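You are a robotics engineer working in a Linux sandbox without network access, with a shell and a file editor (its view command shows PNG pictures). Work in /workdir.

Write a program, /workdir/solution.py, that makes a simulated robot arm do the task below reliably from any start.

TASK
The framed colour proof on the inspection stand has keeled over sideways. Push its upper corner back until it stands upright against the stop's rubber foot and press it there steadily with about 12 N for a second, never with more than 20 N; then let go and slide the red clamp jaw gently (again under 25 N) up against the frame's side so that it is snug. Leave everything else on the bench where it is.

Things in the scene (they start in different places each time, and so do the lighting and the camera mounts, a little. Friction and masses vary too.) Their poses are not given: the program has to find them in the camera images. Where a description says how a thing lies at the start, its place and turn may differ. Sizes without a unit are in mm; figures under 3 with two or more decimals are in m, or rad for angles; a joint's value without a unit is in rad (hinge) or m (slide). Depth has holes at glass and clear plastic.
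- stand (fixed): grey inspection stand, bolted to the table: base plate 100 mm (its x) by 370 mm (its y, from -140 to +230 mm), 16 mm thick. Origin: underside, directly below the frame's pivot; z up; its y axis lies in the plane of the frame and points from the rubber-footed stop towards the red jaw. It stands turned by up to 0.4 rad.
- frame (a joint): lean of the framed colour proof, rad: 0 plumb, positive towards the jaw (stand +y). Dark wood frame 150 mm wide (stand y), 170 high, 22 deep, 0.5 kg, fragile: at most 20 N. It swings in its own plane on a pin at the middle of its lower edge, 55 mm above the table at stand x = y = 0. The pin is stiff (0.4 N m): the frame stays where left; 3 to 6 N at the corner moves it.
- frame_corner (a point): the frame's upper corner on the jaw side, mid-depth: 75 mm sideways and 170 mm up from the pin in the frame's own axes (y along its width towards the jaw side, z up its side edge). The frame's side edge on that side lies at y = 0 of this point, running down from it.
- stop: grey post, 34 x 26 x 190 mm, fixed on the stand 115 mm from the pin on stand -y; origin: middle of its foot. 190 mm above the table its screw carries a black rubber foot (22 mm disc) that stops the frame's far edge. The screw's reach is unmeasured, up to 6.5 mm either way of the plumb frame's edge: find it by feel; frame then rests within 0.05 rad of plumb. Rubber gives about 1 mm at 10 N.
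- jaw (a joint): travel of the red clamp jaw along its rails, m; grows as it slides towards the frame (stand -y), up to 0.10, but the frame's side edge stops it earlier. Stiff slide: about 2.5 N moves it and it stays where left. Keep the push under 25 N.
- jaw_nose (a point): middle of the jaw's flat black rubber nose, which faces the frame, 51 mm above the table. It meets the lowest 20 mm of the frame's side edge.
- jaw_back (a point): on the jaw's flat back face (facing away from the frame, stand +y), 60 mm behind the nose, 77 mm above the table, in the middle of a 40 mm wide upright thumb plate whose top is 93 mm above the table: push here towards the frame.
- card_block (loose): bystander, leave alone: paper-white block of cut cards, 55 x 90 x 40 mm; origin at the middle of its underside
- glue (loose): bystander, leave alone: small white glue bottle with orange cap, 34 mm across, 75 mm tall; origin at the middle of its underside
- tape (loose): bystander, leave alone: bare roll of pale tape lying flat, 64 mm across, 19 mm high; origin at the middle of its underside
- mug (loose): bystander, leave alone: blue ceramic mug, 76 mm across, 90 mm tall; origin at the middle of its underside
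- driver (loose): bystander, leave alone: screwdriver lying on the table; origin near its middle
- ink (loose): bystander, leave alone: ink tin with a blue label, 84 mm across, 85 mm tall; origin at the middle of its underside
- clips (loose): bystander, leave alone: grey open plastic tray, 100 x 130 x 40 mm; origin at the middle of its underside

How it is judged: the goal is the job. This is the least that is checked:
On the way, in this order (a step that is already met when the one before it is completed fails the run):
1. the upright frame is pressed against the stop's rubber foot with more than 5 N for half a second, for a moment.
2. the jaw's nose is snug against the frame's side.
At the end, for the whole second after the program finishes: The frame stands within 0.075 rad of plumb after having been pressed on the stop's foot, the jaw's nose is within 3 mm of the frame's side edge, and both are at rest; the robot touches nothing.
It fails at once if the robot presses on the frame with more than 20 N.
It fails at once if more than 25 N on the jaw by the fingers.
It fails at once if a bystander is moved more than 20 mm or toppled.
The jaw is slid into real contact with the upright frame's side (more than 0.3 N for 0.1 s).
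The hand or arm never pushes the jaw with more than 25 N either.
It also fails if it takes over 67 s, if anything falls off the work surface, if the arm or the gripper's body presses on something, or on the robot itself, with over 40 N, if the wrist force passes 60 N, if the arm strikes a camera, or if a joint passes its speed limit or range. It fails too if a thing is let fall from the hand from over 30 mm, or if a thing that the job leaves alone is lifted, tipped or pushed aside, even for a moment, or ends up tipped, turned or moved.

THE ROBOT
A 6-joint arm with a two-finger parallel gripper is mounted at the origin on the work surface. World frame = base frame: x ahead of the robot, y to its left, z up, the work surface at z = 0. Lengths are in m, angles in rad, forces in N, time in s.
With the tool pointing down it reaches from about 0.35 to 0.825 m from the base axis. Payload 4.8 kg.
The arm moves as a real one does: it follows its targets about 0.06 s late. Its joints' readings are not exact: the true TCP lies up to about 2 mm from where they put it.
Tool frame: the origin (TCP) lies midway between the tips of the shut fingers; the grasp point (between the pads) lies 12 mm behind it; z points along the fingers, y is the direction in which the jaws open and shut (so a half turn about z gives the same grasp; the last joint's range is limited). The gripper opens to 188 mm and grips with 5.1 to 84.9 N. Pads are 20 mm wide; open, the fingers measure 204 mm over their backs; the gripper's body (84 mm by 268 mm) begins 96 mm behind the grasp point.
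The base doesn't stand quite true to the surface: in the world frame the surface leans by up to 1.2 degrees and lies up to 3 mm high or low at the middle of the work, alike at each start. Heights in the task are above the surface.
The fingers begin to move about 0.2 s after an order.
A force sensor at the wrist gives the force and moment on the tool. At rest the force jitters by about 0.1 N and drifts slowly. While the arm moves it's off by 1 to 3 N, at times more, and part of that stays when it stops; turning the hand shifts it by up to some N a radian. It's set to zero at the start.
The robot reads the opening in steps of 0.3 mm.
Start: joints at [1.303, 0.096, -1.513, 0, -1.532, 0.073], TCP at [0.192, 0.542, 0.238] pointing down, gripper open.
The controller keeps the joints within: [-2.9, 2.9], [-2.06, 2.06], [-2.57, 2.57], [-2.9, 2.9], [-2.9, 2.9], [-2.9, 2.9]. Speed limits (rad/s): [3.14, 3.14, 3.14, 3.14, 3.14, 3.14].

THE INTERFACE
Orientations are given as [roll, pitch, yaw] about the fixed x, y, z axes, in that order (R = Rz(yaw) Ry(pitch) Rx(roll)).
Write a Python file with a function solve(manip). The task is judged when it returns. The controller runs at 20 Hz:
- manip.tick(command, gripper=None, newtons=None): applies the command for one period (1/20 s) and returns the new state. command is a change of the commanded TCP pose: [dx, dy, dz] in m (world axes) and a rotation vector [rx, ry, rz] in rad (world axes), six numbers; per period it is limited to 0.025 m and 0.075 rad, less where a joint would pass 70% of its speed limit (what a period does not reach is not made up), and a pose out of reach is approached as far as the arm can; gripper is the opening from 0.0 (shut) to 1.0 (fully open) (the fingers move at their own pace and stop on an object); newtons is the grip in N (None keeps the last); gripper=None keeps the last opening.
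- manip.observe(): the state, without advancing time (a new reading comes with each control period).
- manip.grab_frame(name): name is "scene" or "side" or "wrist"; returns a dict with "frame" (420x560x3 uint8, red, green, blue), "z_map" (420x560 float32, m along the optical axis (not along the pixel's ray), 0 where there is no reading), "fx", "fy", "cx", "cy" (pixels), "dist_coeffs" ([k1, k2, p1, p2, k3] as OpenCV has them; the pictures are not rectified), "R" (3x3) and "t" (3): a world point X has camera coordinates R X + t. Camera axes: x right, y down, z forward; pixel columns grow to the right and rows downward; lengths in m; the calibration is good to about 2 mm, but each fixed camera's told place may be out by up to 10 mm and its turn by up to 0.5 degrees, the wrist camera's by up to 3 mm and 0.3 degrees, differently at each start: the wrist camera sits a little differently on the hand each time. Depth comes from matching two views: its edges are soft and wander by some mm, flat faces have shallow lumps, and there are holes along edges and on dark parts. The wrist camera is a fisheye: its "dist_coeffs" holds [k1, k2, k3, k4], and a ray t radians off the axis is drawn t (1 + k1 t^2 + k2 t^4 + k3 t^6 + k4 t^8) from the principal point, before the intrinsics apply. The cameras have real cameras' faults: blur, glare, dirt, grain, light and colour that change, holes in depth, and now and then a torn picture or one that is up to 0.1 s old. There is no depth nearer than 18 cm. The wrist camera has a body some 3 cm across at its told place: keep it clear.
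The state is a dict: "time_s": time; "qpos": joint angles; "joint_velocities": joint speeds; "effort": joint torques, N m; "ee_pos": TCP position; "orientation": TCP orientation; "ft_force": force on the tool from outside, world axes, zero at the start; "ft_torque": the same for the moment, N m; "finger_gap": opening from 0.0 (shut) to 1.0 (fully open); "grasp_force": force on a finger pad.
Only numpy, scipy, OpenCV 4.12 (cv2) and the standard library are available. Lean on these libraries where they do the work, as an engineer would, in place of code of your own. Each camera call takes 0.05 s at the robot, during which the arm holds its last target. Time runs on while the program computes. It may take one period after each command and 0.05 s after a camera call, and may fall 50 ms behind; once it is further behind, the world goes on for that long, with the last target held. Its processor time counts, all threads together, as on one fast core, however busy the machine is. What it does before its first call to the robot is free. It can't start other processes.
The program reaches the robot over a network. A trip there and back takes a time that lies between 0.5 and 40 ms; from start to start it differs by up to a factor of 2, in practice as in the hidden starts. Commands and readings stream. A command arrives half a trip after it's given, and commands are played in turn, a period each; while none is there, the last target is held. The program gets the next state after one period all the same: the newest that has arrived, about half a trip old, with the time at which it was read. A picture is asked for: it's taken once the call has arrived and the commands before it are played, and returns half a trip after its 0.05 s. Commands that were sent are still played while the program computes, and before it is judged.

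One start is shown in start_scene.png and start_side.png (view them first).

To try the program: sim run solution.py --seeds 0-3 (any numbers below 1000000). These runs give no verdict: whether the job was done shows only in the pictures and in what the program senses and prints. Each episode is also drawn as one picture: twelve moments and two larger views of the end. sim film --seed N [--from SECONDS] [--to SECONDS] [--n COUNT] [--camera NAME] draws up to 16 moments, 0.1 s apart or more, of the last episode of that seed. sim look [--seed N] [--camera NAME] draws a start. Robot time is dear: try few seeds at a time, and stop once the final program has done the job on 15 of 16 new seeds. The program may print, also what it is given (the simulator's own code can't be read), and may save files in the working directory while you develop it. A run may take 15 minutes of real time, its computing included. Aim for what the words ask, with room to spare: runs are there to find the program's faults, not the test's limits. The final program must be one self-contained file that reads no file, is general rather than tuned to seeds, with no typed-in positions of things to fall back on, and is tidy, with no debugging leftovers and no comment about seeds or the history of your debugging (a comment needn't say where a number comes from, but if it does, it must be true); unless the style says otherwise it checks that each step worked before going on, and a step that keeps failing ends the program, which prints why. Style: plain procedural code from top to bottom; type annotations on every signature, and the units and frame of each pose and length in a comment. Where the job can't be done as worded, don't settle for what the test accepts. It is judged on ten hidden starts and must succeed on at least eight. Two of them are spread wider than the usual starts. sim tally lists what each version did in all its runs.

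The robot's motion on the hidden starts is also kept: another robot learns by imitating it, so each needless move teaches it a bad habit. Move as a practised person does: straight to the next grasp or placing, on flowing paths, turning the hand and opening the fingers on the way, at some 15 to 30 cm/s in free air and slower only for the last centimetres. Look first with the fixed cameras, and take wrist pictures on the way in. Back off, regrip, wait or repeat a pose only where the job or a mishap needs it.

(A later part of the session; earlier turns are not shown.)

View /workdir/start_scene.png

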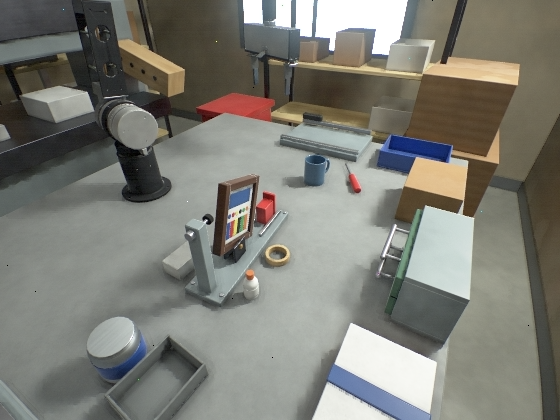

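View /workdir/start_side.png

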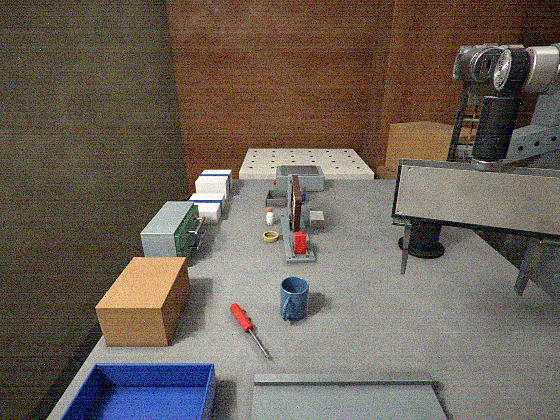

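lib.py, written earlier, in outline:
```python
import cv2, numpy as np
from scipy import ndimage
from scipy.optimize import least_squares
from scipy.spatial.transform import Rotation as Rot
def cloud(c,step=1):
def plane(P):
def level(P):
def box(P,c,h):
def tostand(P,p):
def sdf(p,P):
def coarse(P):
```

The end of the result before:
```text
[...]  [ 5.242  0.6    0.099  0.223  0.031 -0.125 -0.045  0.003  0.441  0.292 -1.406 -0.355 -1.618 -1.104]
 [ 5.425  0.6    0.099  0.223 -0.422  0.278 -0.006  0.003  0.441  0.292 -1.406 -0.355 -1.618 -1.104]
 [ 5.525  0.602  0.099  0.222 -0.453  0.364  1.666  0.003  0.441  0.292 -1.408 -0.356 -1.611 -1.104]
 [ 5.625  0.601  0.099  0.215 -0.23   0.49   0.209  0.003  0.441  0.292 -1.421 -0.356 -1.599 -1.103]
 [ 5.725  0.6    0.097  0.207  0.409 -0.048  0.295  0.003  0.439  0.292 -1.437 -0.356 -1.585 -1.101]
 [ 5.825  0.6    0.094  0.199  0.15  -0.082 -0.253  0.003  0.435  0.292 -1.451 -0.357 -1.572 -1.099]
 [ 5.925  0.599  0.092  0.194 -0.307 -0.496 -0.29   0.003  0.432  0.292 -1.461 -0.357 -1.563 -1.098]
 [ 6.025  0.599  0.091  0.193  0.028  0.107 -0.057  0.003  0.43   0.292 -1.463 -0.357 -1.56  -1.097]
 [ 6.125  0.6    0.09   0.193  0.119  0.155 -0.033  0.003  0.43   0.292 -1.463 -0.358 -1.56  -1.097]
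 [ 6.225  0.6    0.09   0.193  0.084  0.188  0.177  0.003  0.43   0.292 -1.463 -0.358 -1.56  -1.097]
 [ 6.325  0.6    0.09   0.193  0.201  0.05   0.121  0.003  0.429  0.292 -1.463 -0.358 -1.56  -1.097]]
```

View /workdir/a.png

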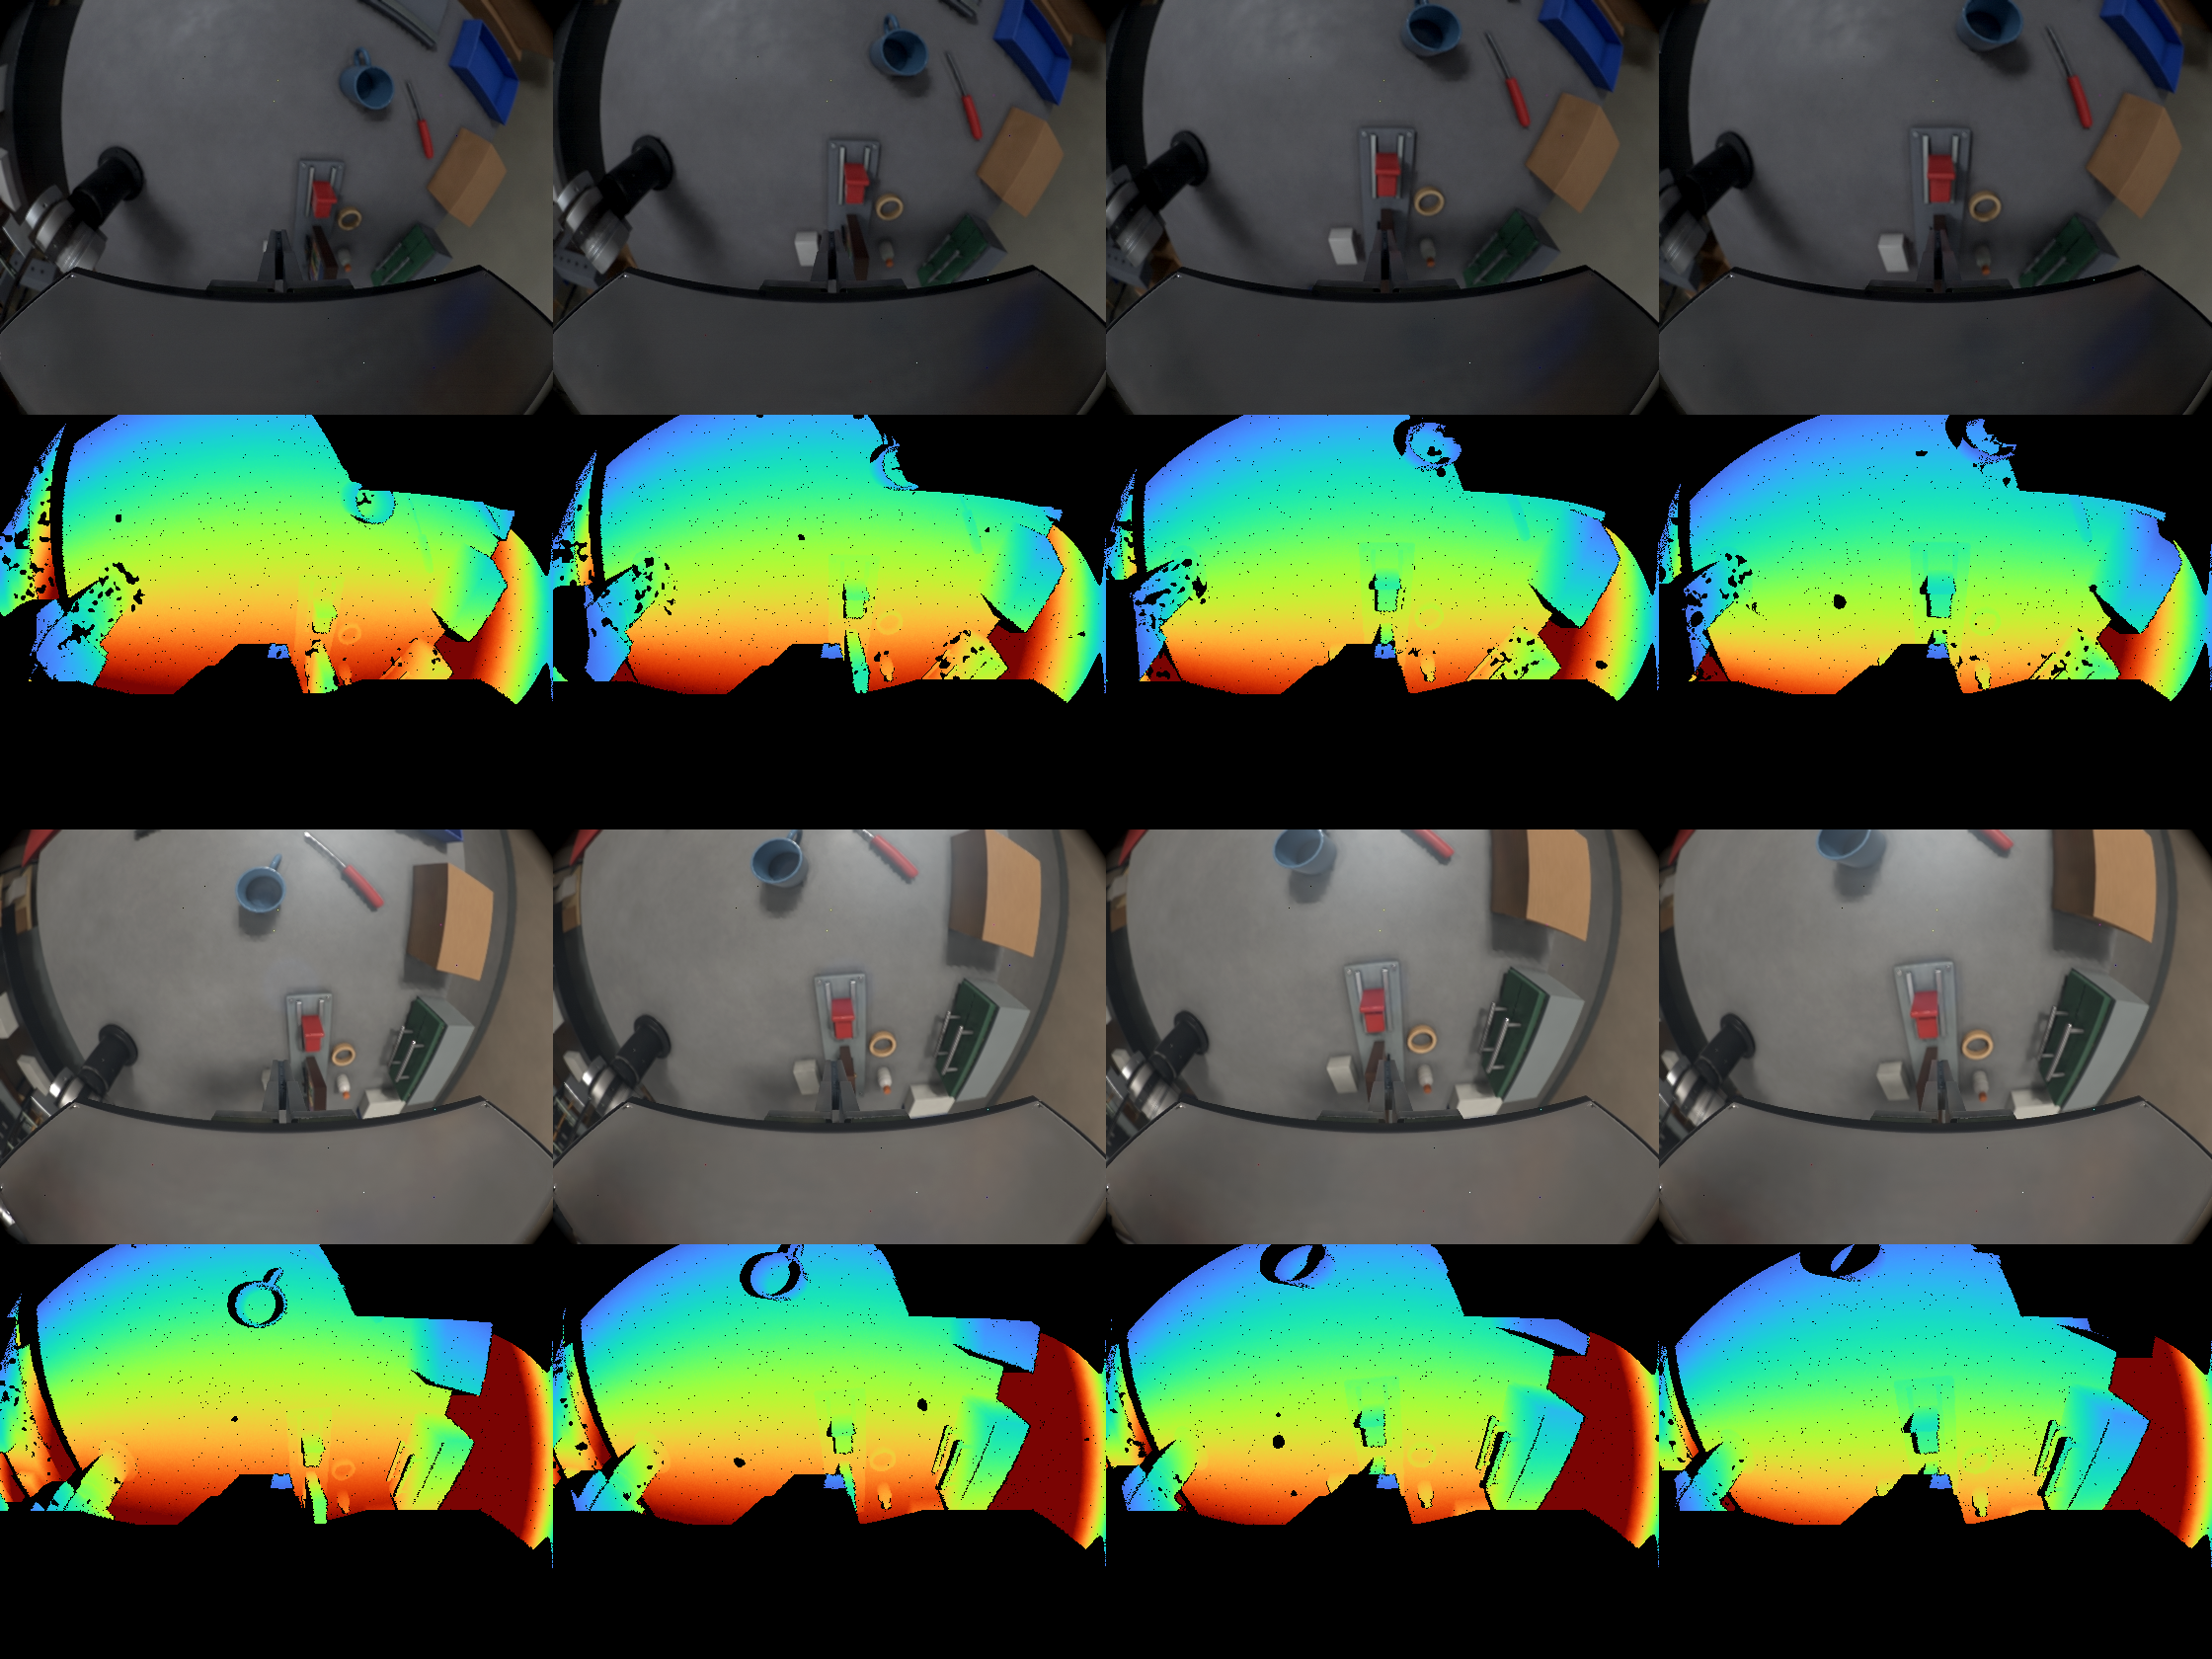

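```bash
cd /workdir; cat > lib2.py <<'E'
from lib import *
def table(P):
    k=plane(P);n=np.r_[-k[:2],1];n/=np.linalg.norm(n)
    R=Rot.align_vectors([n],[[0,0,1]])[0].as_matrix()
    return R,np.array([0,0,k[2]])
def parts(p,P):
    S=tostand(P,p)
    F=(S-[0,0,.055])@Rot.from_euler('x',-p[3]).as_matrix()
    return np.stack([box(F,[0,0,.085],[.011,.075,.085]),box(S,[0,-.115,.111],[.017,.013,.095]),
      box(S,[0,.045,0],[.05,.185,.016]),box(S,[0,p[4]-.028,.045],[.018,.028,.030]),box(S,[0,p[4]-.006,.055],[.02,.006,.038])])
def near(p,P,m):
    S=tostand(P,p)
    return P[(abs(S[:,0])<.05+m)&(S[:,1]>-.14-m)&(S[:,1]<.23+m)&(S[:,2]>.005)&(S[:,2]<.27)]
E
cat > v5.py <<'E'
from lib2 import *
import pickle,glob,time
np.set_printoptions(precision=4,suppress=True,linewidth=200)
rows=[]
for f in sorted(glob.glob('data/w_*')):
    d=pickle.load(open(f,'rb'));p0=np.r_[d['p'],.19];print(p0)
    for i,c in enumerate([d['scene'],d['side']]+d['w']):
        P,C=cloud(c);R,t=table(P);Q=(P-t)@R
        if i>1:
            s=np.linalg.norm(P+c['R'].T@c['t'],axis=1)>.23;Q=Q[s];C=C[s]
        p=p0
        for m,fs in((.025,.005),(.008,.002)):
            N=near(p,Q,m)
            p=least_squares(lambda p:parts(p,N).min(0),p,loss='cauchy',f_scale=fs,x_scale=[1,1,8,8,1]).x
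        D=parts(p,N);Rz=Rot.from_euler('z',p[2])
        w=lambda v:R@(Rz.apply(v)+[p[0],p[1],0])+t
        print(i,p,np.bincount(D.argmin(0)[abs(D.min(0))<.003]),len(N),w([0,.075,.21]),w([0,p[4],.077]),R[:2,2])
        if i in(2,3):rows.append(draw(tostand(Q,p),C.astype(int)))
cv2.imwrite('a.png',np.vstack(rows))
E
python3 v5.py
```

View /workdir/a.png

```text
[ 0.5539 -0.02    0.3692  0.2538  0.19  ]
0 [ 0.5584 -0.0206  0.3672  0.2543  0.1826] [ 515 1074 1497   71   39] 3824 [0.53   0.0517 0.2038] [0.4923 0.1507 0.0695] [-0.0072  0.011 ]
1 [ 0.554  -0.022   0.35    0.2508  0.185 ] [552 197 736 210  97] 2660 [0.5278 0.052  0.2045] [0.4904 0.1531 0.0697] [-0.0024  0.0166]
2 [ 0.5616 -0.0171  0.3758  0.2557  0.1853] [1032   41 2183  519  236] 4594 [0.5327 0.056  0.2067] [0.4931 0.1565 0.0718] [-0.0062  0.0161]
3 [ 0.5585 -0.0185  0.3604  0.2544  0.1851] [ 860    0 2609  549  282] 4859 [0.5307 0.0551 0.2068] [0.4927 0.1559 0.0718] [-0.0061  0.0164]
4 [ 0.5595 -0.0189  0.3688  0.2637  0.1856] [ 229    0 3369  648  306] 5117 [0.5312 0.0545 0.2068] [0.4922 0.1555 0.0718] [-0.0061  0.0164]
5 [ 0.5587 -0.019   0.3633  0.2599  0.1854] [ 170    0 3763  775  379] 5628 [0.5308 0.0546 0.2067] [0.4924 0.1556 0.0718] [-0.006   0.0164]
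[ 0.5972 -0.0799 -0.0131  0.3883  0.19  ]
0 [ 0.5988 -0.0811 -0.0178  0.3828  0.1789] [1367 1264 2035  201   22] 6752 [ 0.599  -0.0046  0.2071] [0.6016 0.0983 0.0733] [-0.0055  0.0072]
1 [ 0.6011 -0.0805  0.0665  0.3903  0.1834] [269  13 732 134  67] 1563 [ 0.5935 -0.0033  0.2045] [0.588  0.1034 0.0702] [-0.0122  0.0111]
2 [ 0.5956 -0.09    0.0711  0.3859  0.1835] [ 652    0 2069  441  225] 3881 [ 0.5881 -0.0122  0.207 ] [0.5817 0.0941 0.0724] [-0.0102  0.0139]
3 [ 0.5961 -0.0903  0.0774  0.3886  0.1834] [ 348    0 2851  523  266] 4524 [ 0.5881 -0.0125  0.2069] [0.5811 0.0938 0.0723] [-0.0102  0.0143]
4 [ 0.5959 -0.0905  0.0714  0.3878  0.1834] [ 249    0 3051  686  307] 4840 [ 0.5884 -0.0126  0.2068] [0.5821 0.0935 0.0722] [-0.01    0.0144]
5 [ 0.5957 -0.0904  0.0746  0.3895  0.1834] [ 174    0 3339  791  384] 5277 [ 0.5879 -0.0125  0.2069] [0.5812 0.0936 0.0723] [-0.01    0.0144]
```

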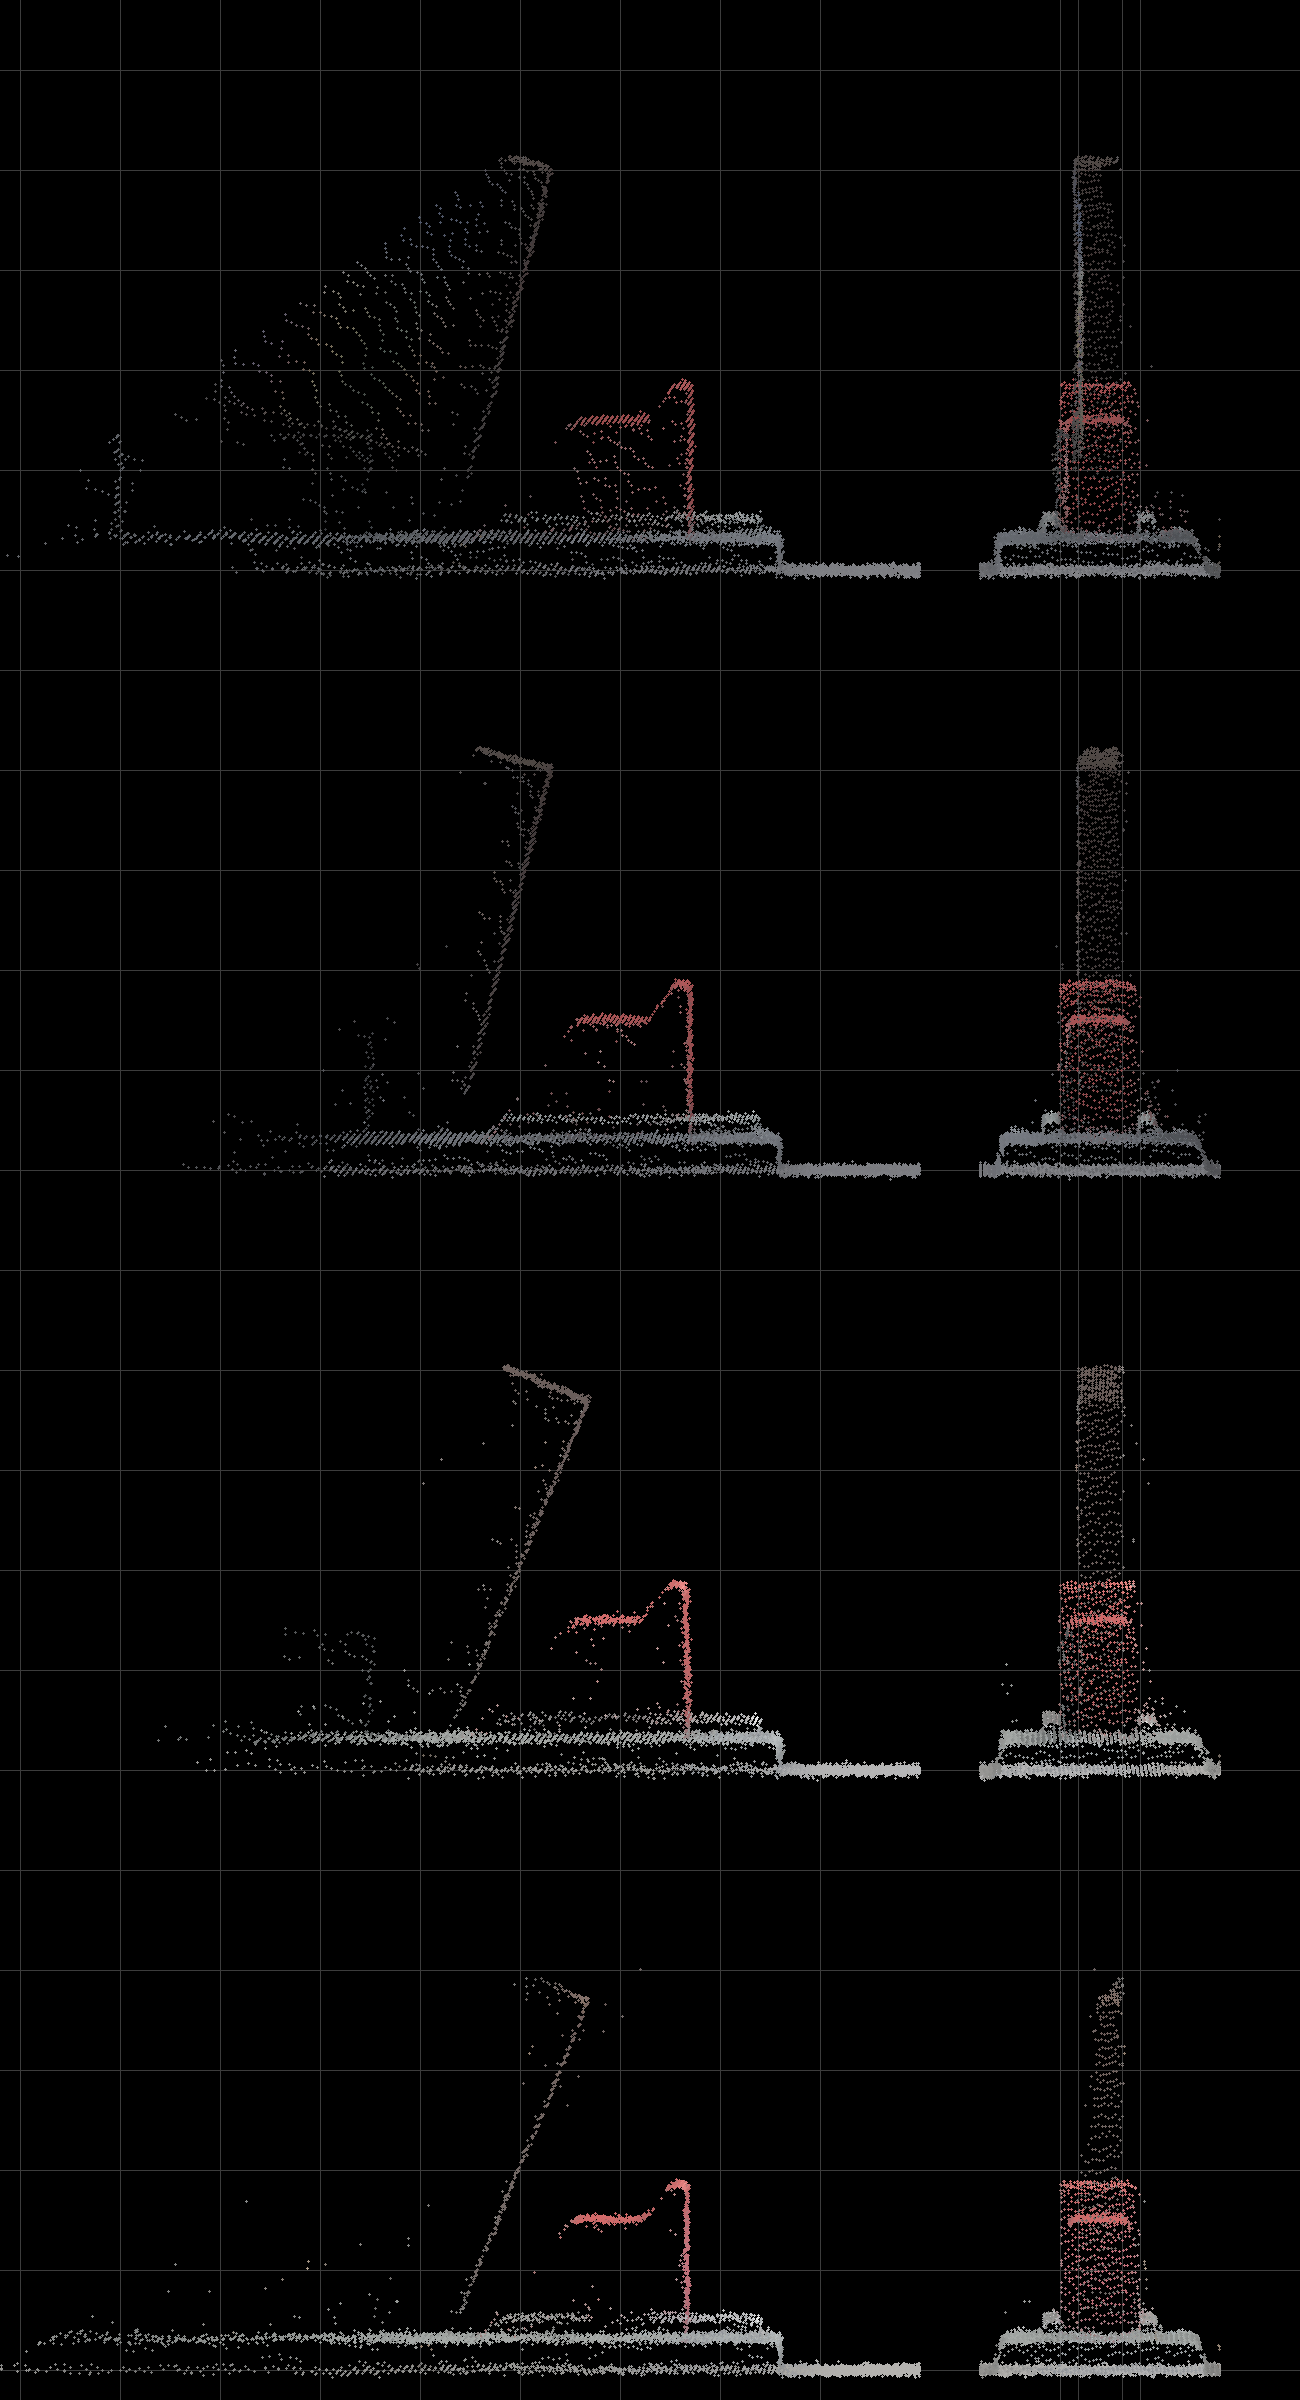

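```bash
cd /workdir; cat > solution.py <<'E'
"""Stand the framed proof up against its stop, then slide the clamp jaw snug against it.

Both pushes are made with the leading edge of the shut fingertips, called "the tip" below.

Units: m, rad, N, s. Frames:
  world  the robot's base frame.
  table  the world frame tilted and lifted so that the work surface is z = 0.
  stand  origin on the table below the pin, y from the stop to the jaw, z up.
"""
from dataclasses import dataclass
from typing import Any, Callable

import cv2
import numpy as np
from scipy import ndimage
from scipy.interpolate import BPoly
from scipy.optimize import least_squares
from scipy.spatial.transform import Rotation

PERIOD = 0.05  # s, one control period
ATTEMPTS = 3   # tries of a look or a push before giving up

# The stand: m, stand frame unless noted. A box is (centre, half sizes).
PIN = np.array([0.0, 0.0, 0.055])
FRAME_HALF_WIDTH = 0.075
FRAME_HEIGHT = 0.170
JAW_LENGTH = 0.060  # nose to back face
BASE_BOX = ((0.0, 0.045, 0.0), (0.050, 0.185, 0.016))
POST_BOX = ((0.0, -0.115, 0.111), (0.017, 0.013, 0.095))
FRAME_BOXES = (((0.0, 0.0, 0.085), (0.011, 0.075, 0.085)),  # wood; the frame's axes, from the pin
               ((0.0, 0.0, 0.085), (0.004, 0.057, 0.067)))  # recessed proof; likewise
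JAW_BOXES = (((0.0, -0.028, 0.045), (0.018, 0.028, 0.030)),  # body; y from the jaw's back face
             ((0.0, -0.006, 0.055), (0.020, 0.006, 0.038)))  # thumb plate; likewise
STOP_PLAY = 0.05  # rad, how far from plumb the stop may hold the frame

# The hand.
TIP = np.array([-0.010, 0.0, 0.0])  # m, tool frame
GRIP = 20.0        # N, keeps the fingers shut
FRAME_TILT = 0.40  # rad, fingers ahead of the wrist: the wrist camera then sees the frame
JAW_TILT = 0.15    # rad, nearly upright: the gripper's body stays high above the bench

# The pushes.
FRAME_PUSH_HEIGHT = 0.155  # m up the frame's side edge from the pin, just below the corner
JAW_PUSH_HEIGHT = 0.077    # m above the table
VIEW_OFFSET = np.array([-0.060, 0.065, 0.050])  # m, stand axes, from the frame's push point
STANDOFF = 0.008           # m, gap between the tip and a part where a push begins
POSITION_DOUBT = 0.005     # m, allowance for camera and arm errors
TRAVEL_SPEED = 0.18        # m/s, mean speed in free air
TOUCH_SPEED = 0.025        # m/s, on first meeting a part
SLIDE_SPEED = 0.05         # m/s, while the part moves freely
FEEL_SPEED = 0.006         # m/s, where the part may meet its stop
PUSH_ACCELERATION = 0.15   # m/s^2
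FORCE_GAIN = 0.0006        # m/s per N of force error
FORCE_BAND = 1.5           # N, a press this near its aim counts as steady
PRESS_FORCE, PRESS_TIME = 12.0, 1.1  # N, s: frame against the stop
SNUG_FORCE, SNUG_TIME = 9.0, 0.25    # N, s: jaw against the frame
PUSH_TIMEOUT = 12.0        # s


class StepFailed(Exception):
    """A step did not work; the message says why."""


@dataclass
class Arm:
    manip: Any
    state: dict            # newest reading
    position: np.ndarray   # commanded TCP position, m, world
    rotation: Rotation     # commanded TCP orientation, world
    tare: np.ndarray       # force reading with nothing touched, N, world


@dataclass
class View:
    points: np.ndarray     # depth points, m, table frame
    eye: np.ndarray        # camera centre, m, table frame
    rotation: Rotation     # the table frame's orientation, world
    origin: np.ndarray     # the table frame's origin, m, world


@dataclass
class Stand:
    origin: np.ndarray     # m, world
    rotation: Rotation     # stand axes, world
    lean: float            # rad, the frame's lean towards the jaw
    jaw_back: float        # m, stand y of the jaw's back face


# ---------------------------------------------------------------- seeing
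# A "fit" is [x, y (m, table frame), yaw (rad, table frame), lean (rad), jaw_back (m, stand y)].

def take_view(manip: Any, camera: str) -> View:
    """Take a depth picture and level its points against the table seen in it."""
    shot = manip.grab_frame(camera)
    rows, cols = 2 * np.array(np.nonzero(shot["z_map"][::2, ::2] > 0))
    if len(rows) < 2000:
        raise StepFailed(f"the {camera} camera gives too little depth")
    depth = shot["z_map"][rows, cols, None]
    matrix = np.array([[shot["fx"], 0, shot["cx"]], [0, shot["fy"], shot["cy"]], [0, 0, 1]])
    undistort = cv2.fisheye.undistortPoints if camera == "wrist" else cv2.undistortPoints
    rays = undistort(np.c_[cols, rows].astype(float)[:, None], matrix, shot["dist_coeffs"])[:, 0]
    points = (np.c_[rays * depth, depth] - shot["t"]) @ shot["R"]  # m, world
    eye = -shot["t"] @ shot["R"]                                   # m, world
    radius = np.hypot(points[:, 0], points[:, 1])
    off_fingers = np.linalg.norm(points - eye, axis=1) > 0.23
    points = points[(radius > 0.25) & (radius < 0.90) & off_fingers]

    low = points[np.abs(points[:, 2]) < 0.035][::3]
    design = np.c_[low[:, :2], np.ones(len(low))]
    flat = np.ones(len(low), bool)
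    for tolerance in (0.012, 0.006, 0.003, 0.003):
        if flat.sum() < 200:
            raise StepFailed(f"the {camera} camera does not see the table")
        plane = np.linalg.lstsq(design[flat], low[flat, 2], rcond=None)[0]
        flat = np.abs(design @ plane - low[:, 2]) < tolerance
    rotation = Rotation.from_rotvec([plane[1], -plane[0], 0.0])
    origin = np.array([0.0, 0.0, plane[2]])
    return View(rotation.inv().apply(points - origin), rotation.inv().apply(eye - origin),
                rotation, origin)


def in_stand(fit: np.ndarray, points: np.ndarray) -> np.ndarray:
    """Points (m) from the table frame into the stand frame."""
    return (points - [fit[0], fit[1], 0.0]) @ Rotation.from_euler("z", fit[2]).as_matrix()


def box_distance(points: np.ndarray, eye: np.ndarray, box: tuple) -> np.ndarray:
    """Distance (m) from points to the faces of a box that face the eye; all in the box's axes."""
    centre, half = np.array(box)
    offset, towards = points - centre, eye - centre
    beside = np.maximum(np.abs(offset) - half, 0.0) ** 2
    squared = beside.sum(axis=1, keepdims=True) - beside + (offset - np.sign(towards) * half) ** 2
    return np.sqrt(np.maximum(squared[:, np.abs(towards) > half].min(axis=1, initial=1.0), 0.0))


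def part_distances(fit: np.ndarray, points: np.ndarray, eye: np.ndarray) -> np.ndarray:
    """Distances (m) from points (table frame) to the frame, jaw, base and post; a row for each."""
    fixed = in_stand(fit, np.vstack([points, eye]))
    frame = (fixed - PIN) @ Rotation.from_euler("x", -fit[3]).as_matrix()
    jaw = fixed - [0.0, fit[4], 0.0]
    parts = ((frame, FRAME_BOXES), (jaw, JAW_BOXES), (fixed, [BASE_BOX]), (fixed, [POST_BOX]))
    return np.array([np.min([box_distance(local[:-1], local[-1], box) for box in boxes], axis=0)
                     for local, boxes in parts])


def refine_fit(fit: np.ndarray, view: View) -> tuple[np.ndarray, np.ndarray]:
    """Fit the model to a view. Also counts the points lying on the frame, jaw, base and post."""
    for margin, scale in ((0.025, 0.006), (0.008, 0.002)):  # m
        x, y, z = in_stand(fit, view.points).T
        near = (np.abs(x) < 0.05 + margin) & (np.abs(y - 0.045) < 0.185 + margin)
        points = view.points[near & (z > 0.005) & (z < 0.27)]
        if len(points) < 100:
            raise StepFailed("the stand is hidden from the camera")
        fit = least_squares(lambda trial: part_distances(trial, points, view.eye).min(axis=0), fit,
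                            loss="cauchy", f_scale=scale, x_scale=[1, 1, 8, 8, 1],
                            ftol=1e-4, max_nfev=20).x
    return fit, (part_distances(fit, points, view.eye) < 0.003).sum(axis=1)


def guess_fit(points: np.ndarray) -> np.ndarray:
    """Find the stand in points (m, table frame): its post and frame form a tall, thin wall."""
    tall = points[(points[:, 2] > 0.11) & (points[:, 2] < 0.30)]
    cells = tuple(((tall[:, :2] + 1.0) / 0.01).astype(int).T)
    counts = np.zeros((200, 200), int)
    np.add.at(counts, cells, 1)
    labels = ndimage.label(ndimage.binary_dilation(counts > 1, iterations=3))[0][cells]
    for wall in sorted((tall[labels == k] for k in np.unique(labels) if k), key=len, reverse=True):
        if len(wall) < 60:
            break
        variances, axes = np.linalg.eigh(np.cov(wall[:, :2].T))
        thickness, length = np.sqrt(variances)
        if thickness > 0.02 or length < 0.04 or not 0.20 < np.percentile(wall[:, 2], 98) < 0.28:
            continue
        along = axes[:, 1] * np.sign(axes[1, 1])  # the stand is turned well under a right angle
        middle = wall[:, :2].mean(axis=0)
        post_back = np.percentile((wall[:, :2] - middle) @ along, 3)
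        origin = middle + along * (post_back - POST_BOX[0][1] + POST_BOX[1][1])
        fit = np.array([*origin, np.arctan2(-along[0], along[1]), 0.0, 0.0])
        x, y, z = in_stand(fit, points).T
        top_edge = (np.abs(x) < 0.03) & (np.abs(y - 0.05) < 0.12) & (z > 0.11) & (z < 0.30)
        thumb_plate = (np.abs(x) < 0.035) & (y > 0.125) & (y < 0.24) & (np.abs(z - 0.087) < 0.01)
        if top_edge.sum() < 20 or thumb_plate.sum() < 3:
            continue
        corner_y = np.percentile(y[top_edge], 98)
        fit[3] = (np.arcsin(corner_y / np.hypot(FRAME_HALF_WIDTH, FRAME_HEIGHT))
                  - np.arctan2(FRAME_HALF_WIDTH, FRAME_HEIGHT))
        fit[4] = np.median(y[thumb_plate]) + 0.004
        return fit
    raise StepFailed("the fixed cameras do not show the stand")


def stand_from_fit(fit: np.ndarray, view: View) -> Stand:
    """Express a fit made in a view's table frame in the world frame."""
    return Stand(view.origin + view.rotation.apply([fit[0], fit[1], 0.0]),
                 view.rotation * Rotation.from_euler("z", fit[2]), fit[3], fit[4])


def look_from_afar(arm: Arm) -> Stand:
    """Locate the stand to about a centimetre with the two fixed cameras."""
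    views = [take_view(arm.manip, camera) for camera in ("scene", "side")]
    guess = guess_fit(np.vstack([view.points for view in views]))
    (scene, scene_hits), (side, side_hits) = (refine_fit(guess, view) for view in views)
    if (scene_hits + side_hits)[0] < 60 or np.linalg.norm(scene[:2] - side[:2]) > 0.04:
        raise StepFailed("the fixed cameras do not agree on the stand")
    return stand_from_fit((scene + side) / 2, views[0])


def look_from_wrist(arm: Arm, rough: Stand) -> Stand:
    """With the arm at rest: tare the force sensor and locate the stand to a few millimetres."""
    arm.tare = np.mean([command(arm, arm.position, arm.rotation)["ft_force"] for _ in range(3)], axis=0)
    view = take_view(arm.manip, "wrist")
    arm.state = arm.manip.observe()
    arm.position = np.array(arm.state["ee_pos"])
    origin = view.rotation.inv().apply(rough.origin - view.origin)  # m, table frame
    yaw = (view.rotation.inv() * rough.rotation).as_euler("xyz")[2]
    guess = np.array([origin[0], origin[1], yaw, rough.lean, rough.jaw_back])
    fit, hits = refine_fit(guess, view)
    if min(hits[:3]) < 40 or np.any(np.abs(fit - guess) > [0.03, 0.03, 0.12, 0.12, 0.03]):
        raise StepFailed("the wrist camera does not confirm the frame and the jaw")
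    return stand_from_fit(fit, view)


def keep_trying(look: Callable[[], Stand]) -> Stand:
    """Repeat a look that a bad picture spoilt."""
    for _ in range(ATTEMPTS - 1):
        try:
            return look()
        except StepFailed as failure:
            print(f"Looking again: {failure}.")
    return look()


# ---------------------------------------------------------------- moving

def command(arm: Arm, position: np.ndarray, rotation: Rotation) -> dict:
    """Command a TCP pose (m, world) for one period, fingers shut; returns the new state."""
    change = np.r_[position - arm.position, (rotation * arm.rotation.inv()).as_rotvec()]
    arm.state = arm.manip.tick(change, gripper=0.0, newtons=GRIP)
    arm.position, arm.rotation = position, rotation
    return arm.state


def place_tip(arm: Arm, stand: Stand, tip: np.ndarray, rotation: Rotation) -> None:
    """Command the tip to a point (m, stand frame), the hand to an orientation (world)."""
    command(arm, stand.origin + stand.rotation.apply(tip) - rotation.apply(TIP), rotation)


def tip_position(arm: Arm, stand: Stand) -> np.ndarray:
    """Where the tip is commanded to be: m, stand frame."""
    return stand.rotation.inv().apply(arm.position + arm.rotation.apply(TIP) - stand.origin)


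def hand_rotation(stand: Stand, tilt: float) -> Rotation:
    """Hand (world) across the stand, camera to stand +y, fingers tilted (rad) towards the stop."""
    return stand.rotation * Rotation.from_euler("zx", [-np.pi / 2, np.pi - tilt])


def glide(arm: Arm, stand: Stand, controls: list, rotation: Rotation, end_speed: float = 0.0) -> None:
    """Sweep the tip along a Bezier curve (controls: m, stand frame), turning the hand on the way."""
    nodes = np.array([tip_position(arm, stand), *controls])
    curve = BPoly(nodes[:, None], [0.0, 1.0])
    knots = np.linspace(0.0, 1.0, 200)
    lengths = np.r_[0.0, np.linalg.norm(np.diff(curve(knots), axis=0), axis=1).cumsum()]  # m
    start, turn = arm.rotation, (rotation * arm.rotation.inv()).as_rotvec()
    duration = max(lengths[-1] / TRAVEL_SPEED, np.sqrt(lengths[-1] / 0.15), np.linalg.norm(turn) / 0.6)
    times = PERIOD * np.arange(1, np.ceil(duration / PERIOD) + 2)
    progress = BPoly.from_derivatives([0.0, times[-1]], [[0, 0, 0], [lengths[-1], end_speed, 0]])
    for distance in progress(times):
        place_tip(arm, stand, curve(np.interp(distance, lengths, knots)),
                  Rotation.from_rotvec(turn * distance / lengths[-1]) * start)


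def push(arm: Arm, stand: Stand, path: Callable[[float], np.ndarray], stop_range: tuple[float, float],
         force: float, hold: float) -> float:
    """Push a part to its stop and press it there with `force` (N) for `hold` (s).

    `path` maps the distance pushed (m) to the tip's position (m, stand frame). The stop is expected
    within `stop_range` (m along the path); returns the distance (m) at which it was pressed.
    """
    earliest, latest = stop_range[0] - POSITION_DOUBT, stop_range[1] + 2 * POSITION_DOUBT
    distance, speed, steady, feeling = 0.0, TOUCH_SPEED, 0.0, False
    for _ in range(round(PUSH_TIMEOUT / PERIOD)):
        heading = stand.rotation.apply(path(distance + 0.001) - path(distance))
        load = arm.state["ft_force"] - arm.tare
        pressing = -load @ heading / np.linalg.norm(heading)  # N
        if np.linalg.norm(load) > force + 6.0:
            raise StepFailed(f"the force rose to {np.linalg.norm(load):.1f} N")
        if distance > latest:
            raise StepFailed("no stop was felt")
        steady = steady + PERIOD if abs(pressing - force) < FORCE_BAND else 0.0
        if steady > hold:
            if distance < earliest - POSITION_DOUBT:
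                raise StepFailed("it jammed short of its stop")
            return distance
        feeling = feeling or distance >= earliest or pressing > force - FORCE_BAND
        if feeling:
            speed = np.clip(FORCE_GAIN * (force - pressing), -FEEL_SPEED, FEEL_SPEED)
        else:
            braking = np.sqrt(FEEL_SPEED ** 2 + PUSH_ACCELERATION * (earliest - distance))
            cruising = SLIDE_SPEED if distance > STANDOFF + POSITION_DOUBT else TOUCH_SPEED
            speed = min(speed + PUSH_ACCELERATION * PERIOD, cruising, braking)
        distance += speed * PERIOD
        place_tip(arm, stand, path(distance), arm.rotation)
    raise StepFailed("the force never settled")


# ---------------------------------------------------------------- the job

def frame_push_point(lean: float) -> np.ndarray:
    """Where the frame's side edge is pushed (m, stand frame) at a given lean (rad)."""
    return PIN + Rotation.from_euler("x", -lean).apply([0.0, FRAME_HALF_WIDTH, FRAME_PUSH_HEIGHT])


def right_frame(arm: Arm, stand: Stand) -> None:
    """Swing the frame up by its corner and press it against the stop."""
    radius = np.hypot(FRAME_HALF_WIDTH, FRAME_PUSH_HEIGHT)  # m, about the pin
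    first = stand.lean + STANDOFF / FRAME_PUSH_HEIGHT        # rad
    glide(arm, stand, [frame_push_point(first + 0.15), frame_push_point(first)],
          hand_rotation(stand, FRAME_TILT), TOUCH_SPEED)
    push(arm, stand, lambda distance: frame_push_point(first - distance / radius),
         (radius * (first - STOP_PLAY), radius * (first + STOP_PLAY)), PRESS_FORCE, PRESS_TIME)
    stand.lean = 0.0


def close_jaw(arm: Arm, stand: Stand) -> None:
    """Reach over the jaw and slide it up against the upright frame."""
    start = np.array([0.0, stand.jaw_back + STANDOFF, JAW_PUSH_HEIGHT])  # m, stand frame
    over = np.array([0.0, start[1] + 0.02, tip_position(arm, stand)[2]])
    glide(arm, stand, [over, start + [0.0, 0.02, 0.005], start], hand_rotation(stand, JAW_TILT), TOUCH_SPEED)
    travel = start[1] - JAW_LENGTH - FRAME_HALF_WIDTH  # m
    push(arm, stand, lambda distance: start - [0.0, distance, 0.0], (travel, travel), SNUG_FORCE, SNUG_TIME)


def withdraw(arm: Arm, stand: Stand) -> None:
    """Let go and lift the hand clear."""
    tip = tip_position(arm, stand)
    glide(arm, stand, [tip + [0.0, 0.025, 0.0], tip + [0.0, 0.03, 0.05]], arm.rotation)


def solve(manip: Any) -> None:
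    state = manip.observe()
    arm = Arm(manip, state, np.array(state["ee_pos"]), Rotation.from_euler("xyz", state["orientation"]), np.zeros(3))
    stand = keep_trying(lambda: look_from_afar(arm))
    glide(arm, stand, [frame_push_point(stand.lean) + VIEW_OFFSET], hand_rotation(stand, FRAME_TILT))
    stand = keep_trying(lambda: look_from_wrist(arm, stand))
    right_frame(arm, stand)
    close_jaw(arm, stand)
    withdraw(arm, stand)
E
cat > off.py <<'E'
import pickle,glob,time,numpy as np, solution as S
from scipy.spatial.transform import Rotation as R
np.set_printoptions(precision=4,suppress=True,linewidth=200)
class M:
    def __init__(s,d): s.d=d
    def grab_frame(s,n): return s.d[n]
for f in sorted(glob.glob('data/[gw]_*')):
    d=pickle.load(open(f,'rb'));m=M(d)
    t=time.time();vs=[S.take_view(m,c) for c in('scene','side')];g=S.guess_fit(np.vstack([v.points for v in vs]));print('guess',g)
    r=[S.refine_fit(g,v) for v in vs];print(time.time()-t)
    for x in r:print('  ',*x)
    for w in d.get('w',[]):
        d['wrist']=w;t=time.time();print(' w',*S.refine_fit((r[0][0]+r[1][0])/2,S.take_view(m,'wrist')),time.time()-t)
print(S.hand_rotation(S.Stand(0,R.identity(),0,0),.4).as_matrix())
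P=np.vstack([v.points for v in vs]);
for lo,hi in((-.1,.14),(.26,.45)):print(np.percentile(P[(P[:,0]>.8)&(P[:,1]>lo)&(P[:,1]<hi),2],[90,99]))
E
python3 off.py
```

```text
guess [ 0.5698 -0.0622  0.0799  0.2101  0.1949]
0.34338808059692383
   [ 0.5652 -0.0601  0.0718  0.2025  0.1933] [485  86 480 291]
   [ 0.5646 -0.0584  0.0546  0.2097  0.1969] [ 79  68 169  15]
guess [ 0.5612 -0.0202 -0.3655  0.3454  0.191 ]
0.3536646366119385
   [ 0.5592 -0.0195 -0.3899  0.379   0.188 ] [662 114 511 230]
   [ 0.5615 -0.0144 -0.3797  0.3805  0.1918] [245  81 198  63]
guess [ 0.5939 -0.0837  0.0654  0.3435  0.1808]
0.3240959644317627
   [ 0.5878 -0.0816  0.0767  0.386   0.1793] [509  82 546 316]
   [ 0.5979 -0.0808  0.0648  0.3862  0.1835] [ 67  52 166  10]
guess [ 0.5627 -0.0242  0.3618  0.2672  0.1888]
0.29743099212646484
   [ 0.559  -0.0203  0.3599  0.2536  0.182 ] [140  28 377 262]
   [ 0.5551 -0.0214  0.3546  0.2581  0.1851] [192  74 199  52]
guess [ 0.5627 -0.0242  0.3582  0.27    0.1862]
0.30716919898986816
   [ 0.5591 -0.0203  0.3598  0.2536  0.1821] [140  28 377 262]
   [ 0.5552 -0.0219  0.3537  0.2481  0.1852] [192  78 187  52]
 w [ 0.5559 -0.0196  0.3404  0.2576  0.1855] [239 190 543  11] 0.18541908264160156
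 w [ 0.5586 -0.0186  0.3701  0.2549  0.1853] [204 209 626   0] 0.1327669620513916
 w [ 0.5603 -0.0188  0.3732  0.264   0.1857] [ 59 238 805   0] 0.27709054946899414
 w [ 0.5604 -0.0186  0.3739  0.2612  0.1855] [ 39 291 928   0] 0.3268280029296875
guess [ 0.5937 -0.0832  0.065   0.3468  0.1801]
0.3736884593963623
   [ 0.5878 -0.0816  0.0767  0.386   0.1793] [509  82 546 316]
   [ 0.599  -0.0807  0.0658  0.3912  0.1831] [ 66  46 163   3]
 w [ 0.5961 -0.0899  0.0736  0.385   0.1836] [160 170 506   0] 0.1809673309326172
 w [ 0.5974 -0.0905  0.085   0.39    0.1836] [ 84 203 693   0] 0.3383042812347412
 w [ 0.5966 -0.0905  0.07    0.3891  0.1835] [ 64 255 746   0] 0.20291781425476074
 w [ 0.5972 -0.0904  0.0757  0.3932  0.1835] [ 48 295 822   0] 0.23733019828796387
[[ 0.      1.      0.    ]
 [ 0.9211 -0.     -0.3894]
 [-0.3894  0.     -0.9211]]
[0.1403 0.1414]
[0.1206 0.122 ]
```

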